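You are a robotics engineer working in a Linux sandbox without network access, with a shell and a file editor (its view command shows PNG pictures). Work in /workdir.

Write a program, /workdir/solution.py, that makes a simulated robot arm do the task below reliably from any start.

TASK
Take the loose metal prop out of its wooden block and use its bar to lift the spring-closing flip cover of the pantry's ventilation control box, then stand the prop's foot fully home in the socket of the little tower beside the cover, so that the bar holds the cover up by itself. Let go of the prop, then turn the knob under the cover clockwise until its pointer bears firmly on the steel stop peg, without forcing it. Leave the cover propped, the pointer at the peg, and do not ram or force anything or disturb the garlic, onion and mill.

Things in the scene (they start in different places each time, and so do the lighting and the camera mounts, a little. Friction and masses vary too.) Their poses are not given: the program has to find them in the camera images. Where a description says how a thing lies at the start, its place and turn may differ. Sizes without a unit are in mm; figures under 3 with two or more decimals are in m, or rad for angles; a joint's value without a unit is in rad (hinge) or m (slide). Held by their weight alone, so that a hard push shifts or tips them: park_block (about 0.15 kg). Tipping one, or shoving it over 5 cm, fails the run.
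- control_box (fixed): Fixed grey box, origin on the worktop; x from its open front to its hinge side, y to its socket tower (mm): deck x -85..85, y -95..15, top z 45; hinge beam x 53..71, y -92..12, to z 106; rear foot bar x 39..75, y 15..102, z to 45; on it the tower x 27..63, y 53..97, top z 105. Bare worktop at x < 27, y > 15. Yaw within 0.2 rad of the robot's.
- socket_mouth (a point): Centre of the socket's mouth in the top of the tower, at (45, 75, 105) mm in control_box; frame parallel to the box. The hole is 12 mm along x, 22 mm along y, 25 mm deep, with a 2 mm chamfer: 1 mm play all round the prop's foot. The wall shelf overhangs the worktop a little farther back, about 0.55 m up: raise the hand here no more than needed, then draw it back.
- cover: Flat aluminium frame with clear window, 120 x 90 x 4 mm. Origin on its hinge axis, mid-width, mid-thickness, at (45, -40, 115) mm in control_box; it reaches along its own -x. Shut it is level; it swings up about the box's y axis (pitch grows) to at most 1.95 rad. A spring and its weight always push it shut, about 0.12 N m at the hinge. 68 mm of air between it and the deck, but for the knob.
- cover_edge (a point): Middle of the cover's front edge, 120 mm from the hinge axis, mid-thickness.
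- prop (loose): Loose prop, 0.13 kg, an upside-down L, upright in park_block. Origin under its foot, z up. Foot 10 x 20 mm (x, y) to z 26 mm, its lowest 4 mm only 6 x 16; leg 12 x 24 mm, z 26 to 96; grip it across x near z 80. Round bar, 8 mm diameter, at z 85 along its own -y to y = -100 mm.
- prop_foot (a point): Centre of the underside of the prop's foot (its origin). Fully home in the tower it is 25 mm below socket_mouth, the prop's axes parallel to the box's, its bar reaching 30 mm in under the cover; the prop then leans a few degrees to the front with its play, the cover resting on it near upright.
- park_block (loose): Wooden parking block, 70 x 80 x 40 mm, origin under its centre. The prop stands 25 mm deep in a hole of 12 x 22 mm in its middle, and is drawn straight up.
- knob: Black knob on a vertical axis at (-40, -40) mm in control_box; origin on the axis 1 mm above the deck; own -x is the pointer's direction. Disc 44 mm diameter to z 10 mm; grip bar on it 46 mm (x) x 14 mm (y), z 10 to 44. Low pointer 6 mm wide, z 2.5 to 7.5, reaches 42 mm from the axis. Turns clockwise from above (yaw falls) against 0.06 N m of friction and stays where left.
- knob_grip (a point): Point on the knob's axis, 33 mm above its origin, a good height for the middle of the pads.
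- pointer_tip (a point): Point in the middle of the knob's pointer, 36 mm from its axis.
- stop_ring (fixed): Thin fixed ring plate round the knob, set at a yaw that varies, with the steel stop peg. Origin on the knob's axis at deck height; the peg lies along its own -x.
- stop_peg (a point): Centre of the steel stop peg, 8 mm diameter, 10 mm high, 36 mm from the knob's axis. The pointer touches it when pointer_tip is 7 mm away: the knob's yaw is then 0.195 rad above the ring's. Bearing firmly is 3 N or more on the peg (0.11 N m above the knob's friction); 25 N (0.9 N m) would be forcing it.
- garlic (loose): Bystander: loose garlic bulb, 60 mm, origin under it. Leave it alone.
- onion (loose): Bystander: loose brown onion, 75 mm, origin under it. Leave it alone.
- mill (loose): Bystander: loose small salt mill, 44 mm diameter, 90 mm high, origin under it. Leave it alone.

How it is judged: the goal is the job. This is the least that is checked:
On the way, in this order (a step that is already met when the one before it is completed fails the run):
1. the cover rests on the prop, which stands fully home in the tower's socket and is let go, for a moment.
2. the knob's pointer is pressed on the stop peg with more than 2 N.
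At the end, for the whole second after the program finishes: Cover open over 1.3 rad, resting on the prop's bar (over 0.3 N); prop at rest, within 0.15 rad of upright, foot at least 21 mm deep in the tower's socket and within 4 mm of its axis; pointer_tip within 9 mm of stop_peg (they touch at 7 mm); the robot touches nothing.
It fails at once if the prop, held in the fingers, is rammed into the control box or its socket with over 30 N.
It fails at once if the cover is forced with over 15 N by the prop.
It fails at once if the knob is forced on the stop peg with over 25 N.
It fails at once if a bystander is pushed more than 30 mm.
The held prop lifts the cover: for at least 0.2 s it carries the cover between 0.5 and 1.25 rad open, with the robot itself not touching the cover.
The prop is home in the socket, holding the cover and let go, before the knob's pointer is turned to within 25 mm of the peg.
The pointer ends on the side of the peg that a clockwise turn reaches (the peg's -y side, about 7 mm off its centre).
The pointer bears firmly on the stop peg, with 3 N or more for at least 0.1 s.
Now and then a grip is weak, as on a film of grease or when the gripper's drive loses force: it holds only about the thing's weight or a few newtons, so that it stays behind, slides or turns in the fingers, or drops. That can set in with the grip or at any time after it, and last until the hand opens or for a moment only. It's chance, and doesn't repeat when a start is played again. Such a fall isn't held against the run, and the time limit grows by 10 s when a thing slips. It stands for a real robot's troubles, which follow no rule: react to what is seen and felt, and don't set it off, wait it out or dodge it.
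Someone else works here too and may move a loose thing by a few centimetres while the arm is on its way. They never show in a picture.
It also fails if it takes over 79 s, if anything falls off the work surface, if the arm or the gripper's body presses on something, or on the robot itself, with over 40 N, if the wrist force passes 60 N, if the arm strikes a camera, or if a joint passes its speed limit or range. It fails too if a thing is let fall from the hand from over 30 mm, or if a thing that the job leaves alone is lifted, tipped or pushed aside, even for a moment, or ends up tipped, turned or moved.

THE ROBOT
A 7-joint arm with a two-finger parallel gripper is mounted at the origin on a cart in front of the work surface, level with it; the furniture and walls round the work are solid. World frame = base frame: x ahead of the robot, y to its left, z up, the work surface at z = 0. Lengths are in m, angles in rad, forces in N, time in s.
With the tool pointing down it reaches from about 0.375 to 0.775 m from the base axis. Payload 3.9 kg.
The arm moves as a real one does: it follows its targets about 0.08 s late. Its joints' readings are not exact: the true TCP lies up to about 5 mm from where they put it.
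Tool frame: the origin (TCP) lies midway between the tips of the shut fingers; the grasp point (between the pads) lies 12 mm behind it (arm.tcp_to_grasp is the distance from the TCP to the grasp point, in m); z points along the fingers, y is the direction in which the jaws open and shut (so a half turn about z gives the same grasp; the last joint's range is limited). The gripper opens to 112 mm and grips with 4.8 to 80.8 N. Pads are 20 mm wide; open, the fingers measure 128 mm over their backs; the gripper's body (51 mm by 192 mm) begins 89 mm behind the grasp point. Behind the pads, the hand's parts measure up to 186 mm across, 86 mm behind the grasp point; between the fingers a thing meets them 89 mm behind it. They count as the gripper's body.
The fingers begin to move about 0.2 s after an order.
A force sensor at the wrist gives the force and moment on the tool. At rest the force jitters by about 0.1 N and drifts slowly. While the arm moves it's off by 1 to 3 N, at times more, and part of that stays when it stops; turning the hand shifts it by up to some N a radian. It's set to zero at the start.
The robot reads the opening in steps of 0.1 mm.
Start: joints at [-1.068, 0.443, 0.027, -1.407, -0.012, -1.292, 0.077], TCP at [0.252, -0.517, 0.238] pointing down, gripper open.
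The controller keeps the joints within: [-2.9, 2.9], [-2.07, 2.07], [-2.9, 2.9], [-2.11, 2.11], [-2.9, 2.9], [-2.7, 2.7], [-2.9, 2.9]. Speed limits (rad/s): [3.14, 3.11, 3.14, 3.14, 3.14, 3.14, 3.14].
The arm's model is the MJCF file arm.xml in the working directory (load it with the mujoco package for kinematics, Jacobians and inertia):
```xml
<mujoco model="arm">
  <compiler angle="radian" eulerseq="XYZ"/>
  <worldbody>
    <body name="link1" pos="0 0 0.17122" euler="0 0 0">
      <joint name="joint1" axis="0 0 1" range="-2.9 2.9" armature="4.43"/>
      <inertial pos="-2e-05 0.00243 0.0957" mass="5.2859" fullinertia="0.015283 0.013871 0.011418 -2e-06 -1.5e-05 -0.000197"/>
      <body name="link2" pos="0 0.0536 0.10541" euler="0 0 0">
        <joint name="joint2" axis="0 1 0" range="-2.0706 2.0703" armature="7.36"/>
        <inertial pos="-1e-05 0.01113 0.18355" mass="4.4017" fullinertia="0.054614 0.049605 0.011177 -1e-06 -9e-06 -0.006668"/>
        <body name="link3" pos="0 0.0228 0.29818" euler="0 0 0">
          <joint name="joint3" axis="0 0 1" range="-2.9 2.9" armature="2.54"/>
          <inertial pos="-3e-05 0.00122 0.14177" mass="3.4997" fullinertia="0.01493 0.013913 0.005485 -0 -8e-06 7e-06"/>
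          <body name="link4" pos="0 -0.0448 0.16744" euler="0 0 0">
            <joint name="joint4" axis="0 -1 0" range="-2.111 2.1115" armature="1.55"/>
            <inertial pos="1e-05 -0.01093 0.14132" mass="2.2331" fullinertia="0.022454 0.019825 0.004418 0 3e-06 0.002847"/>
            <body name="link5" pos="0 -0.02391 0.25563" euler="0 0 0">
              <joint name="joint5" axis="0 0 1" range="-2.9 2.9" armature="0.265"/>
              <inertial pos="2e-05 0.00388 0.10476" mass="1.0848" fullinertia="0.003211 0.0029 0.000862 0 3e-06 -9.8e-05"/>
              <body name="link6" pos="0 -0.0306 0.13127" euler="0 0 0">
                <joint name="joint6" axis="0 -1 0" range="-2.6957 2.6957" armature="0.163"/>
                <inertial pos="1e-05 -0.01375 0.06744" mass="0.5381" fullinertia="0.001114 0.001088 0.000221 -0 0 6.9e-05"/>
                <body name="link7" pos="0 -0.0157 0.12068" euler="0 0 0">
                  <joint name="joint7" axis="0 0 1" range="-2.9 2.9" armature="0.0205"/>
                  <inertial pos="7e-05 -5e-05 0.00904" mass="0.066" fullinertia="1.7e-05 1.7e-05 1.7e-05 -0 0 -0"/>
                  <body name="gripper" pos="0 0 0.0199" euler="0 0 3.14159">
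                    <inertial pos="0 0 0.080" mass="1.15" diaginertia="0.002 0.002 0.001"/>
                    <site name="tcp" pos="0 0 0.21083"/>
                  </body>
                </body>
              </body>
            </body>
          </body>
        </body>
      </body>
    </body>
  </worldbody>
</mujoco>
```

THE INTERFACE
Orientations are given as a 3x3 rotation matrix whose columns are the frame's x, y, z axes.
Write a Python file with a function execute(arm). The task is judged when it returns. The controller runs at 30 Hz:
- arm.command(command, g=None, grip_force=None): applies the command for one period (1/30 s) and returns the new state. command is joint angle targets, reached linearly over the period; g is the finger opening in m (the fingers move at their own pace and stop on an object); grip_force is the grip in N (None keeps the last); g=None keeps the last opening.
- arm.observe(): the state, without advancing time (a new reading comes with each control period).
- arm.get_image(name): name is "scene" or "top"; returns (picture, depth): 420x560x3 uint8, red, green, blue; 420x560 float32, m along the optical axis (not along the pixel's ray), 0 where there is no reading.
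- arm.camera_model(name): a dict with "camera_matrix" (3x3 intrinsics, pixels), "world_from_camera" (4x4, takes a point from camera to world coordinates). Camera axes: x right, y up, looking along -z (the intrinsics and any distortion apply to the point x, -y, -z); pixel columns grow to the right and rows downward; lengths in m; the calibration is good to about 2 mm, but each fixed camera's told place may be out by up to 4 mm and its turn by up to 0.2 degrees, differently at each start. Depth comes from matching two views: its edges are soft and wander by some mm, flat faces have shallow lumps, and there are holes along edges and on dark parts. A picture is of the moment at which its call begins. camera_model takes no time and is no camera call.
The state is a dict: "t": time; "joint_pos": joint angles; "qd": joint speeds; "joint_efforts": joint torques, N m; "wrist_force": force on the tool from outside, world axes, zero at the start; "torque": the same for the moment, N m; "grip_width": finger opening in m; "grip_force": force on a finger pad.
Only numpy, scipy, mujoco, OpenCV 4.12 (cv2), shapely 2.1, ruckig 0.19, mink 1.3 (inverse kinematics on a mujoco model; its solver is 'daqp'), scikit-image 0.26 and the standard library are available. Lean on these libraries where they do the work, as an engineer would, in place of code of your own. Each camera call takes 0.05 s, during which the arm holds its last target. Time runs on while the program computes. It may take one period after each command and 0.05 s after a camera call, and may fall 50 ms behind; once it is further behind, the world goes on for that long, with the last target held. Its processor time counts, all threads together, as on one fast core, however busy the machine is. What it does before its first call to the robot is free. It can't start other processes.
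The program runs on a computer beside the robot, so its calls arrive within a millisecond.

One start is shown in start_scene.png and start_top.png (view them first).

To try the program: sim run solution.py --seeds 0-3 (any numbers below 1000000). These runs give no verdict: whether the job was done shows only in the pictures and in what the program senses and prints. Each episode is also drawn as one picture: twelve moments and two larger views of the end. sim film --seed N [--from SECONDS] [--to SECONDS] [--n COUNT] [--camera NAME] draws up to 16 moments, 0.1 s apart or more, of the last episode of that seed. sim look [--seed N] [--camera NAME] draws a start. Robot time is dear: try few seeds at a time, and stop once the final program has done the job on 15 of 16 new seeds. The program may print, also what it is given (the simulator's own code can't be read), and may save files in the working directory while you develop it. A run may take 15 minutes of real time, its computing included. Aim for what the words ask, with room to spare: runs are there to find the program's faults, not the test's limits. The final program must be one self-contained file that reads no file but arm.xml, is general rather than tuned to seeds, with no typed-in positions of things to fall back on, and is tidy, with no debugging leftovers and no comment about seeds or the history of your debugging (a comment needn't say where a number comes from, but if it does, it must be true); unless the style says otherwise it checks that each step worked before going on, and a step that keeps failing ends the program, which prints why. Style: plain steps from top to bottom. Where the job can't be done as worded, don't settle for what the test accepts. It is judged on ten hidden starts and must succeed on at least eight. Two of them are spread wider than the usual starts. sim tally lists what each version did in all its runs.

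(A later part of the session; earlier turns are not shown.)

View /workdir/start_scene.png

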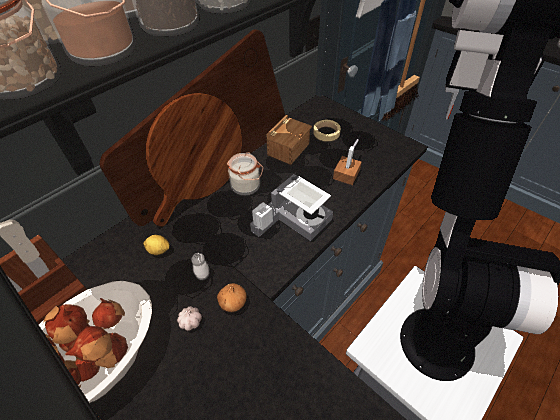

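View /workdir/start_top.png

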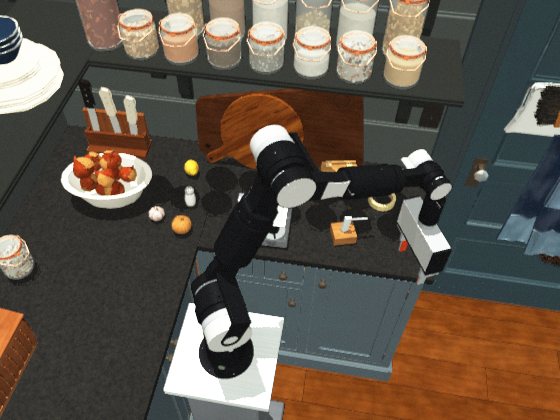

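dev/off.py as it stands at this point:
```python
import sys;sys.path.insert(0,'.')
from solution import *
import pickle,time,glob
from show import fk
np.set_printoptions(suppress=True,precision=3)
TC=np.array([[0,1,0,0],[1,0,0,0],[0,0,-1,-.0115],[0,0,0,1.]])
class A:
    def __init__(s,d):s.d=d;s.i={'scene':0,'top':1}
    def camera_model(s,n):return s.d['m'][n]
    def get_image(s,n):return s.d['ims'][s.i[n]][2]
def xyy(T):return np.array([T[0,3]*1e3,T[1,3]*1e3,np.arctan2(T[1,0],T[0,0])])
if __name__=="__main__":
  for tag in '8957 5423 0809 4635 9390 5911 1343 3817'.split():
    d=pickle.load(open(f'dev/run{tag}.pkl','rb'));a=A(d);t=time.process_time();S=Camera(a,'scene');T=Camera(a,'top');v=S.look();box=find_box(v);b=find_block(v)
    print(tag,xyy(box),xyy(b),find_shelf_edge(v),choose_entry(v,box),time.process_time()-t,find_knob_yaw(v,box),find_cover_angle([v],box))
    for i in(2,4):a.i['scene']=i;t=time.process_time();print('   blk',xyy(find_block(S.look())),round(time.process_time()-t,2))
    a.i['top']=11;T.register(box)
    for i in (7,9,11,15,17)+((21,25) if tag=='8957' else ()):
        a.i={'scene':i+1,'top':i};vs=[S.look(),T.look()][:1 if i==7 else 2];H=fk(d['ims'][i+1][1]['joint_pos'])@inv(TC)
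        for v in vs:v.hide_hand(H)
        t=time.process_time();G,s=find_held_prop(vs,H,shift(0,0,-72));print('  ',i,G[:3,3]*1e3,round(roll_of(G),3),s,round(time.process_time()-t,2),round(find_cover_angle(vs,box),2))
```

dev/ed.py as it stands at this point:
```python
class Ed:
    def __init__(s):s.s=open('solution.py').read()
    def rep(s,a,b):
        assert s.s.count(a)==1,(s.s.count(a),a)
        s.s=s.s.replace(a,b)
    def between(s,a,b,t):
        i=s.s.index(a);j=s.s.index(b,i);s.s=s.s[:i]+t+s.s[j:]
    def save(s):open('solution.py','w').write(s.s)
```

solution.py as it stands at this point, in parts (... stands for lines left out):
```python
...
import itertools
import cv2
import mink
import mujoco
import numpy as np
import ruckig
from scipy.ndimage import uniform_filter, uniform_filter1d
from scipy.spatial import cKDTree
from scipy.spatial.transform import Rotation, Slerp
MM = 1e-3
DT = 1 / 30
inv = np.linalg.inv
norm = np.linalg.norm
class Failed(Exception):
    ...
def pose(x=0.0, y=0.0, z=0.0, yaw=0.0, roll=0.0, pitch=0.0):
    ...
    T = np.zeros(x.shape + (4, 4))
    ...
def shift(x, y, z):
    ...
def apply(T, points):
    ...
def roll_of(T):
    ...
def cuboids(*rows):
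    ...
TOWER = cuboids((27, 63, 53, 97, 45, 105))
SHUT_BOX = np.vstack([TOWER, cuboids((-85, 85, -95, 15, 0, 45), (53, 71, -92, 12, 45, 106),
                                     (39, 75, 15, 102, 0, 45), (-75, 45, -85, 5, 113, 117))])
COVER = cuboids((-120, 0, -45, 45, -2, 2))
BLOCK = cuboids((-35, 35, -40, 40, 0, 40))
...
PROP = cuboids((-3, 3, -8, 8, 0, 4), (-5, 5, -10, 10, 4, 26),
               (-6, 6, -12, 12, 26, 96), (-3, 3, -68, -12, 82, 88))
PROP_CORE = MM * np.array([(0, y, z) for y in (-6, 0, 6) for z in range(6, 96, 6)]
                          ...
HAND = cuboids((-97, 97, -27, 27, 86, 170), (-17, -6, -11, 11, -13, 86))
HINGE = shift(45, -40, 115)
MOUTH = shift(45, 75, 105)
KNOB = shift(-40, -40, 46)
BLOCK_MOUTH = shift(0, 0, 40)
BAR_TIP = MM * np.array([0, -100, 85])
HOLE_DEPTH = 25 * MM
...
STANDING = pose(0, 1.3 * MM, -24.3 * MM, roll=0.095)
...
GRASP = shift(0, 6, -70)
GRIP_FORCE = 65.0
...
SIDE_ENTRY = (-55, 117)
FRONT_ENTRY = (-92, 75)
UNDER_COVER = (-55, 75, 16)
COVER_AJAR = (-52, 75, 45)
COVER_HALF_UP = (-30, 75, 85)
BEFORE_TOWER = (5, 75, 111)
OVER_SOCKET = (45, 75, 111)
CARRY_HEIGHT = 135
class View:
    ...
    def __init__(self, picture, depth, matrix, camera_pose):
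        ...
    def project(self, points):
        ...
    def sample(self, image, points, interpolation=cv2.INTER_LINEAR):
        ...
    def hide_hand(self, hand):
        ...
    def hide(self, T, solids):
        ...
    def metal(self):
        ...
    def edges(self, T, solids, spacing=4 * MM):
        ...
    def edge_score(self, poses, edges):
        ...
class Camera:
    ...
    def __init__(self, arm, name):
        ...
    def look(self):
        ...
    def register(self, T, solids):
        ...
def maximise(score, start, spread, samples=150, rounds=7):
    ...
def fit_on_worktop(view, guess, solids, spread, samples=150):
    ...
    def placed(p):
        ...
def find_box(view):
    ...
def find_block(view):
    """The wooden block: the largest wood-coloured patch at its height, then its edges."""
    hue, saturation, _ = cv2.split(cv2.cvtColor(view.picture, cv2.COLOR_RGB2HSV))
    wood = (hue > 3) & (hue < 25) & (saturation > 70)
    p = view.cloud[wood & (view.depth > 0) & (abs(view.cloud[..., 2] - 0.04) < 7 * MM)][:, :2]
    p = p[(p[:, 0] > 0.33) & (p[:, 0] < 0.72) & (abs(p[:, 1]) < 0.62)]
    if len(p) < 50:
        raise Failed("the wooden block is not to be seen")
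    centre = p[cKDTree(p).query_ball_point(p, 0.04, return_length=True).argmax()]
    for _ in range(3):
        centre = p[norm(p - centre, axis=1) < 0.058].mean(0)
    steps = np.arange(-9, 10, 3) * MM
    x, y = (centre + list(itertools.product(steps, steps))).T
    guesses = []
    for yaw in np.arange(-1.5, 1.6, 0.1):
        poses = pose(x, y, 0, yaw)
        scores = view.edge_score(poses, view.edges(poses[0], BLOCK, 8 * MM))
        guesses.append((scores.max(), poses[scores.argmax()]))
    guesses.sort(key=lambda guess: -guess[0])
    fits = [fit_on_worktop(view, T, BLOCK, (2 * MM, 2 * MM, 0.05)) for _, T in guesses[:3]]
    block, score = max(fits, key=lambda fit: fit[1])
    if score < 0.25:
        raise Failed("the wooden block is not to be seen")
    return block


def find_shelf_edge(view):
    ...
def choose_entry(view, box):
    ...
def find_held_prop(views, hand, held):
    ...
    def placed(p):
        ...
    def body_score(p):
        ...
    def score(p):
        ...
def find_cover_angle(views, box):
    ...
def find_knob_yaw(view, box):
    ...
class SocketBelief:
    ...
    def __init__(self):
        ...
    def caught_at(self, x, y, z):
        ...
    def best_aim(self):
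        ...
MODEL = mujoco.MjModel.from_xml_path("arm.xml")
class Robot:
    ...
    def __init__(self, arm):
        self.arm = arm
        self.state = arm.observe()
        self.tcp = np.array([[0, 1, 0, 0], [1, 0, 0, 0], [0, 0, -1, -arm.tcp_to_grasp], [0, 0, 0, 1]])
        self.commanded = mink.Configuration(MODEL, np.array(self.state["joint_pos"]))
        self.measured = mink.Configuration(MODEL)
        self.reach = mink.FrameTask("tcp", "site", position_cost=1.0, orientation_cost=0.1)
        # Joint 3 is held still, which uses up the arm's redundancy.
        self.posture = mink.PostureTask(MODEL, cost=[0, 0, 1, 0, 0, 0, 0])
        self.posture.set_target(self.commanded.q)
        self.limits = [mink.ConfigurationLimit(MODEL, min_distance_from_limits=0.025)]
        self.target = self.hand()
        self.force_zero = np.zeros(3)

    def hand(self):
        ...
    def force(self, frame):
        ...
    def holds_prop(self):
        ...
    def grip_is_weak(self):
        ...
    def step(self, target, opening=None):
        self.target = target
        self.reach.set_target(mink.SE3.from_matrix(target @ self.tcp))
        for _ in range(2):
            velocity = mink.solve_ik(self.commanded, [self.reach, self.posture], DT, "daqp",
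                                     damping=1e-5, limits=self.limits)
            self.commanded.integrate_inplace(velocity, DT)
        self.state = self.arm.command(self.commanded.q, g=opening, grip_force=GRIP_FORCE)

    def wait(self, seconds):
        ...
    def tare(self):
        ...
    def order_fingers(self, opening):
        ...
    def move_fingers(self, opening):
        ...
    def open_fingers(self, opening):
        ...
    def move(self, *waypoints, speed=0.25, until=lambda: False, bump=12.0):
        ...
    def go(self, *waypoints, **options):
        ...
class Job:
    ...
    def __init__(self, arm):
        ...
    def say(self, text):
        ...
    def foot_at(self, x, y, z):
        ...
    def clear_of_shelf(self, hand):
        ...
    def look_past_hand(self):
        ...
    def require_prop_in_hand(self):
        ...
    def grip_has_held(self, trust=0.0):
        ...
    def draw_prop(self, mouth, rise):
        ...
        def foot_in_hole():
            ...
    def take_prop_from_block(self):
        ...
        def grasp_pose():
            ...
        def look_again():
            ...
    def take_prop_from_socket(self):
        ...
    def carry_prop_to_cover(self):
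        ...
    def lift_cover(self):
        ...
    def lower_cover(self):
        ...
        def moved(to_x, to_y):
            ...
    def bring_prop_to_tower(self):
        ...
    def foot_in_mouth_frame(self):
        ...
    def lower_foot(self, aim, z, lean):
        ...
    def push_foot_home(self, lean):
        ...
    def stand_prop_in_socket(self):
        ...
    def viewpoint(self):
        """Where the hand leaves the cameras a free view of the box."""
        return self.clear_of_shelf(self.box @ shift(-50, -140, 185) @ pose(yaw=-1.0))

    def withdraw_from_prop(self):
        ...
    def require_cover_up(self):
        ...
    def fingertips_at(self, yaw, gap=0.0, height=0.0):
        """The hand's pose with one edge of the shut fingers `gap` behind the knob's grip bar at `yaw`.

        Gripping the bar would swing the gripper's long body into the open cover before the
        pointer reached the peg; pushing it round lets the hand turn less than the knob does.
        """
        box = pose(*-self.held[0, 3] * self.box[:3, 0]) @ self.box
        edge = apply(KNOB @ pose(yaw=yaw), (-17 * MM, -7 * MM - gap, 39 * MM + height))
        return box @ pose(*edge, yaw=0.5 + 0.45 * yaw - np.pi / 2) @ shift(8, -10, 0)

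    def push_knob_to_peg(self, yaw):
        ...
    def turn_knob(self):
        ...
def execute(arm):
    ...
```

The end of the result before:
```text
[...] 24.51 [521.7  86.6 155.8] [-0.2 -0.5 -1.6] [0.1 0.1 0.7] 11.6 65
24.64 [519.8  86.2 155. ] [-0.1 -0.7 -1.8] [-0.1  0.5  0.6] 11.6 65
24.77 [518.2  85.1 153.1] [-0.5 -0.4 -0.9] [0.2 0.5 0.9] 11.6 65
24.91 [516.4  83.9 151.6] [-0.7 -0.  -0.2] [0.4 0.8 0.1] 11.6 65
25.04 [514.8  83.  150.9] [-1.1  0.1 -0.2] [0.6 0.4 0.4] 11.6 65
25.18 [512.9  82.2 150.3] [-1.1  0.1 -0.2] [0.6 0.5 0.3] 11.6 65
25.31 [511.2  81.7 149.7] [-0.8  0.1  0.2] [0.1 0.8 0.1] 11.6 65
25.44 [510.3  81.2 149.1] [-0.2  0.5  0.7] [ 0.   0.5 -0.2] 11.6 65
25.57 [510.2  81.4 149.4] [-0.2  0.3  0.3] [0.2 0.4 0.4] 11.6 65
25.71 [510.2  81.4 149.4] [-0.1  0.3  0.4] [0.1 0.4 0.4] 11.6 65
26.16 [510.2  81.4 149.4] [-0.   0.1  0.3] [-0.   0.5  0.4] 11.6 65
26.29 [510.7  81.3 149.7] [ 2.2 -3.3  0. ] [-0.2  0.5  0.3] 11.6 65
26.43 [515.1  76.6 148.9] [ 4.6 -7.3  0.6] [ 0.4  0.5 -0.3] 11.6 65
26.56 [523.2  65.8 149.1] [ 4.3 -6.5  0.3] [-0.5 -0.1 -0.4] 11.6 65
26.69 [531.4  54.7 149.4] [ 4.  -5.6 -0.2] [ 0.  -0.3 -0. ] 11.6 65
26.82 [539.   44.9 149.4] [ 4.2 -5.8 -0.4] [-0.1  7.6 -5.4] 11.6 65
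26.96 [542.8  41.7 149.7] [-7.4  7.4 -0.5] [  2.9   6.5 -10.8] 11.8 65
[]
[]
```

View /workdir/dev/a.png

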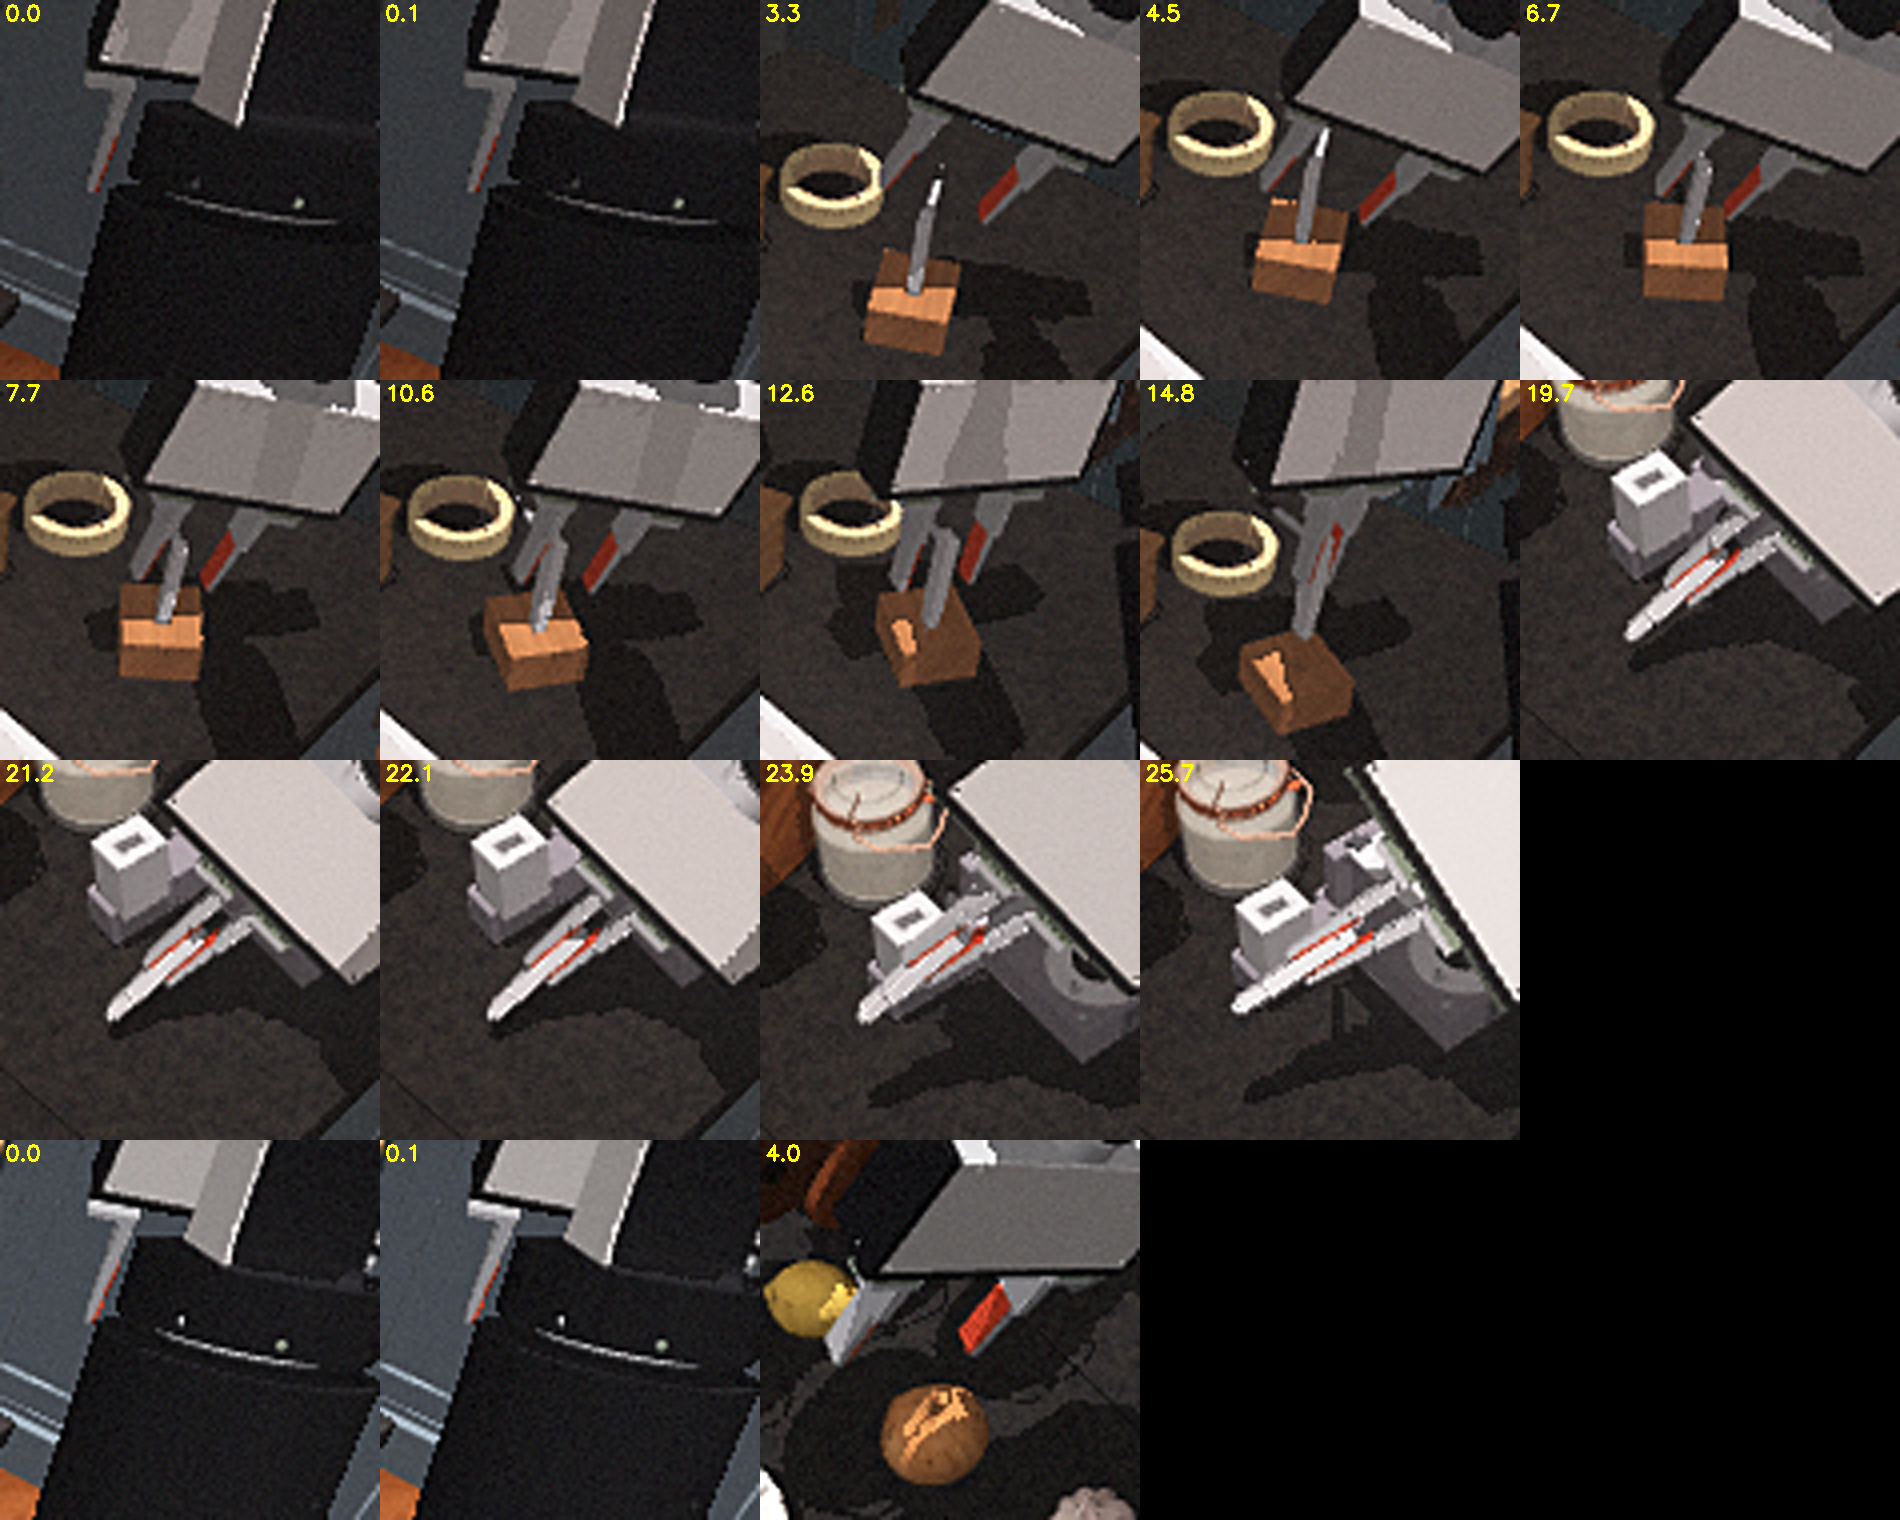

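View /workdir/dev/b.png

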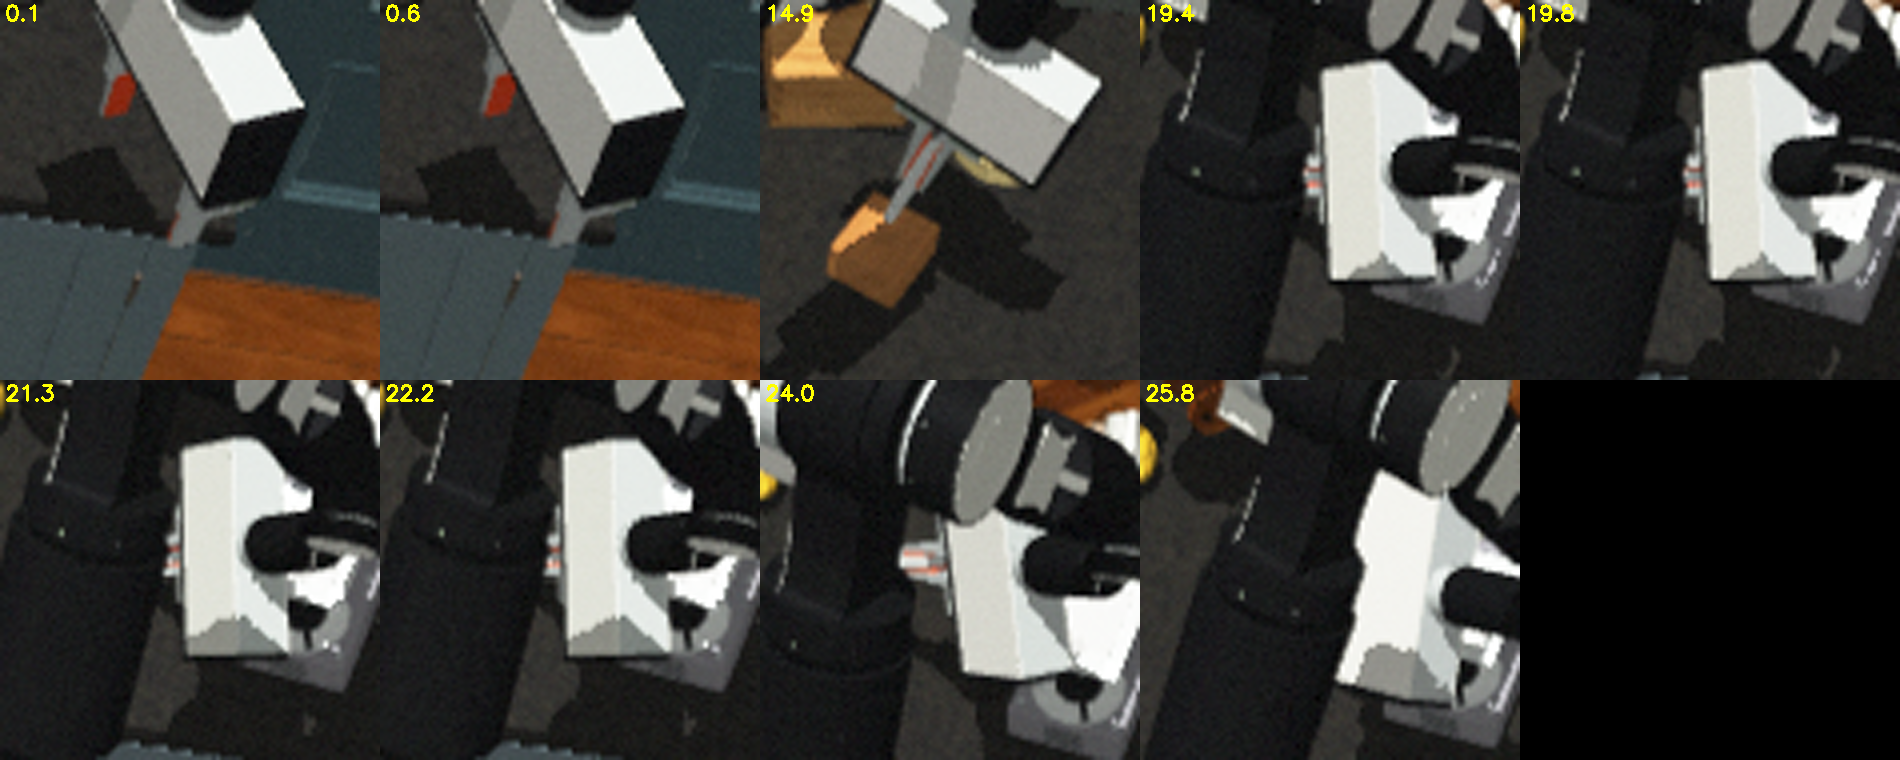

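```bash
cd /workdir; cat > dev/st.py <<'E'
from off import *
for f in sorted(glob.glob('dev/run*.pkl')):
    d=pickle.load(open(f,'rb'));L=d['log']
    if d['marks'] or L[-1]['t']<30:continue
    P=np.array([fk(s['joint_pos'])[:3,3] for s in L])*1e3;W=np.array([s['grip_width'] for s in L]);F=np.array([s['wrist_force'] for s in L])
    e=np.where((W>.009)&(W<.0125)&(np.array([s['grip_force'] for s in L])>40))[0][-1];H=P[e]
    out=[];i=e-1;last=0
    idx=[i for i in range(e-600 if e>600 else 10,e) if norm(P[i,:2]-H[:2])<8 and 12<P[i,2]-H[2]<29 and P[i,2]==P[i-12:i+12,2].min()]
    print(f,[((P[i]-H)*[1,1,-1]+[0,0,25]).round(1).tolist()+[(F[i]-F[i-20]).round(1).tolist()] for i in idx],'endF',(F[e-30]-F[e-60]).round(1))
E
python dev/st.py
python - <<'E'
import sys;sys.path.insert(0,'dev')
from ed import Ed
e=Ed()
e.rep("[[0, 1, 0, 0], [1, 0, 0, 0], [0, 0, -1,","[[0, -1, 0, 0], [-1, 0, 0, 0], [0, 0, -1,")
e.rep("yaw=0.5 + 0.45 * yaw - np.pi / 2) @ shift(8, -10, 0)","yaw=np.pi / 2 + 0.5 + 0.45 * yaw) @ shift(-8, 10, 0)")
e.rep("pose(yaw=-1.0))","pose(yaw=1.8))")
e.rep('''        self.state = self.arm.command(''','''        error = self.reach.compute_error(self.commanded)
        if norm(error[:3]) > 10 * MM or norm(error[3:]) > 0.2:
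            raise Failed("the arm cannot reach %s m" % target[:3, 3].round(3))
        self.state = self.arm.command(''')
e.between('''    """The wooden block:''',"    steps = np.arange(-9",'''    """The wooden block: the widest wood-coloured patch that ends at its height, then its edges."""
    hue, saturation, _ = cv2.split(cv2.cvtColor(view.picture, cv2.COLOR_RGB2HSV))
    wood = view.cloud[(hue > 3) & (hue < 25) & (saturation > 70) & (view.depth > 0)]
    wood = wood[(wood[:, 0] > 0.33) & (wood[:, 0] < 0.72) & (abs(wood[:, 1]) < 0.62)]

    def cells(low, high):
        xy = wood[(wood[:, 2] > low) & (wood[:, 2] < high), :2]
        return np.unique((xy / (4 * MM)).round(), axis=0) * 4 * MM

    level, higher = cells(33 * MM, 47 * MM), cells(55 * MM, 0.12)
    votes = (cKDTree(level).query_ball_point(level, 0.04, return_length=True)
             - 2 * cKDTree(higher).query_ball_point(level, 0.04, return_length=True))
    if votes.max(initial=0) < 40:
        raise Failed("the wooden block is not to be seen")
    centre = level[votes.argmax()]
    for _ in range(3):
        centre = level[norm(level - centre, axis=1) < 0.058].mean(0)
''')
e.rep("if score < 0.25:","if score < 0.28:")
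e.save()
E
cat > dev/bl.py <<'E'
from off import *
import solution
o=solution.fit_on_worktop;sc=[]
def f(*a):r=o(*a);sc.append(r[1]);return r
solution.fit_on_worktop=f
for fn in sorted(glob.glob('dev/run*.pkl')):
    d=pickle.load(open(fn,'rb'));a=A(d);S=Camera(a,'scene');out=[]
    idx=[i for i,x in enumerate(d['ims']) if x[0]=='scene' and x[1]['t']<5][-3:]
    for i in idx:
        a.i['scene']=i;sc.clear()
        try:out.append((xyy(find_block(S.look())).round(2).tolist(),round(float(max(sc)),2)))
        except Failed as e:out.append(str(e))
    a.i['scene']=0;v=S.look();b=find_box(v);print(fn[7:11],xyy(b).round(2),round(float(sc[-1]),2),choose_entry(v,b),out)
E
python dev/bl.py
```

```text
dev/run0809.pkl [[-2.7, -0.1, 4.1, [-1.2, 0.1, 6.6]], [-3.8, 0.3, 0.2, [-0.7, -0.0, 7.4]]] endF [-0.8  0.7  7.6]
dev/run1343.pkl [[1.6, -0.1, 4.2, [-1.4, 0.2, 6.8]]] endF [-0.9 -0.3  6.8]
dev/run1419.pkl [] endF [-2.4  0.4  6.4]
dev/run2155.pkl [[-0.4, 1.2, 4.3, [-1.5, -0.8, 7.0]], [1.2, 1.6, 4.1, [-0.9, -0.6, 6.9]]] endF [-1.5 -1.1  5.2]
dev/run2997.pkl [[-1.1, -1.3, 4.3, [-1.2, -0.0, 7.1]], [-2.5, -0.9, 4.1, [-0.8, -0.5, 7.5]], [-1.4, -2.6, 4.0, [-1.2, -0.3, 7.1]], [-2.7, -2.4, 4.0, [-1.2, 0.0, 8.8]]] endF [-1.7 -0.3  7.1]
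dev/run3741.pkl [] endF [-1.   0.   5.3]
dev/run3817.pkl [] endF [ 4.1 -0.6  1.3]
dev/run4635.pkl [] endF [-1.1 -0.2  5.7]
dev/run5051.pkl [] endF [-1.1 -0.   7.2]
dev/run5068.pkl [[-1.5, -0.0, 4.0, [-1.1, -0.0, 7.5]]] endF [-0.9  0.8  5.7]
dev/run5423.pkl [[-0.6, 1.3, 4.6, [-1.2, -0.5, 6.7]], [0.8, 1.3, 4.5, [-1.4, -0.4, 6.4]]] endF [-1.2  0.   6.5]
dev/run5911.pkl [] endF [-1.2 -0.2  5.4]
dev/run6101.pkl [] endF [-1.   0.2  7. ]
dev/run7069.pkl [] endF [-0.9 -0.1  6.4]
dev/run8223.pkl [] endF [-1.3  0.2  6.7]
dev/run9577.pkl [] endF [-1.5 -0.1  7.2]
dev/run9628.pkl [] endF [-1.2  1.1  6.4]
0809 [480.83  28.15  -0.16] 0.49 (-55, 117) [([578.24, -249.47, -0.01], 0.5), ([578.26, -249.47, -0.01], 0.5), ([578.55, -249.3, 0.01], 0.47)]
1343 [512.87  27.84   0.16] 0.45 (-55, 117) [([499.47, -247.34, 0.32], 0.58), ([498.83, -247.2, 0.33], 0.5), ([499.07, -247.37, 0.32], 0.49)]
1419 [493.2   28.17   0.13] 0.44 (-55, 117) [([554.75, -175.16, 0.17], 0.44), ([552.81, -171.16, 0.22], 0.37), ([554.48, -171.76, 0.21], 0.35)]
2155 [594.8  141.73   0.1 ] 0.46 (-92, 75) [([544.1, -237.39, -0.44], 0.49), ([544.05, -236.79, -0.41], 0.45), ([543.57, -235.4, -0.43], 0.38)]
2997 [505.87  59.74  -0.12] 0.46 (-55, 117) [([446.72, -444.37, -0.29], 0.47), ([446.43, -443.61, -0.27], 0.44), ([446.23, -443.74, -0.27], 0.43)]
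3520 [547.27  60.73  -0.16] 0.43 (-55, 117) [([520.12, -355.64, 0.14], 0.54), ([520.01, -355.59, 0.14], 0.53), 'the wooden block is not to be seen']
3741 [522.12 -41.44  -0.13] 0.44 (-55, 117) [([481.03, -352.15, -0.41], 0.53), ([481.22, -352.2, -0.41], 0.44), ([481.37, -352.18, -0.4], 0.4)]
3817 [557.05  27.8    0.02] 0.47 (-55, 117) [([514.32, -259.83, -0.16], 0.45), ([513.74, -258.41, -0.15], 0.35), ([513.74, -258.51, -0.14], 0.32)]
4635 [542.52  22.25  -0.16] 0.46 (-55, 117) [([428.77, -155.56, 0.08], 0.49), ([428.23, -155.34, 0.07], 0.42), ([427.59, -155.66, 0.06], 0.41)]
5051 [498.44  81.14  -0.16] 0.47 (-92, 75) [([527.07, -217.55, -0.04], 0.52), ([526.9, -216.81, -0.03], 0.46), ([526.65, -216.5, -0.03], 0.44)]
5068 [535.76  61.05  -0.09] 0.47 (-55, 117) [([534.99, -427.78, -0.27], 0.49), ([535.1, -427.59, -0.27], 0.4), ([534.91, -427.2, -0.26], 0.38)]
5423 [547.02  54.75  -0.08] 0.47 (-55, 117) [([524.14, -353.03, -0.32], 0.46), ([524.43, -352.76, -0.29], 0.42), ([524.1, -352.57, -0.29], 0.4)]
5911 [531.03  30.17  -0.11] 0.48 (-55, 117) [([529.42, -391.25, -0.36], 0.41), ([528.69, -390.39, -0.37], 0.35), ([529.02, -390.86, -0.35], 0.29)]
6101 [517.87  -7.84  -0.07] 0.46 (-55, 117) [([584.57, -231.14, 0.3], 0.55), ([584.21, -231.04, 0.3], 0.51), ([584.32, -231.32, 0.3], 0.5)]
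6735 [539.87 -37.83  -0.17] 0.47 (-55, 117) [([536.59, -360.29, 0.46], 0.59), ([536.75, -360.82, 0.46], 0.53), ([536.92, -360.74, 0.47], 0.53)]
7069 [519.33  59.3   -0.17] 0.49 (-55, 117) [([474.96, -308.59, -0.32], 0.51), ([474.57, -308.16, -0.31], 0.47), ([474.66, -307.78, -0.3], 0.43)]
8223 [544.66 -60.6   -0.  ] 0.42 (-55, 117) [([498.51, -242.86, 0.09], 0.43), ([498.68, -241.77, 0.09], 0.46), ([499.04, -242.66, 0.07], 0.41)]
8957 [511.34 -45.24  -0.18] 0.47 (-55, 117) [([574.78, -263.88, 0.18], 0.47), ([574.46, -263.93, 0.17], 0.46), ([574.23, -263.57, 0.16], 0.43)]
9390 [527.95  29.22  -0.05] 0.45 (-55, 117) [([434.71, -332.59, -0.01], 0.54), ([434.87, -332.34, 0.01], 0.48), ([434.92, -332.11, 0.0], 0.45)]
9577 [494.75 -22.64  -0.17] 0.48 (-55, 117) [([476.14, -399.66, 0.16], 0.5), ([476.07, -399.58, 0.16], 0.5), ([476.05, -399.65, 0.14], 0.49)]
9628 [530.13  -3.7   -0.05] 0.44 (-55, 117) [([447.26, -374.65, -0.28], 0.51), ([446.89, -373.89, -0.31], 0.45), ([446.66, -373.58, -0.3], 0.4)]
```

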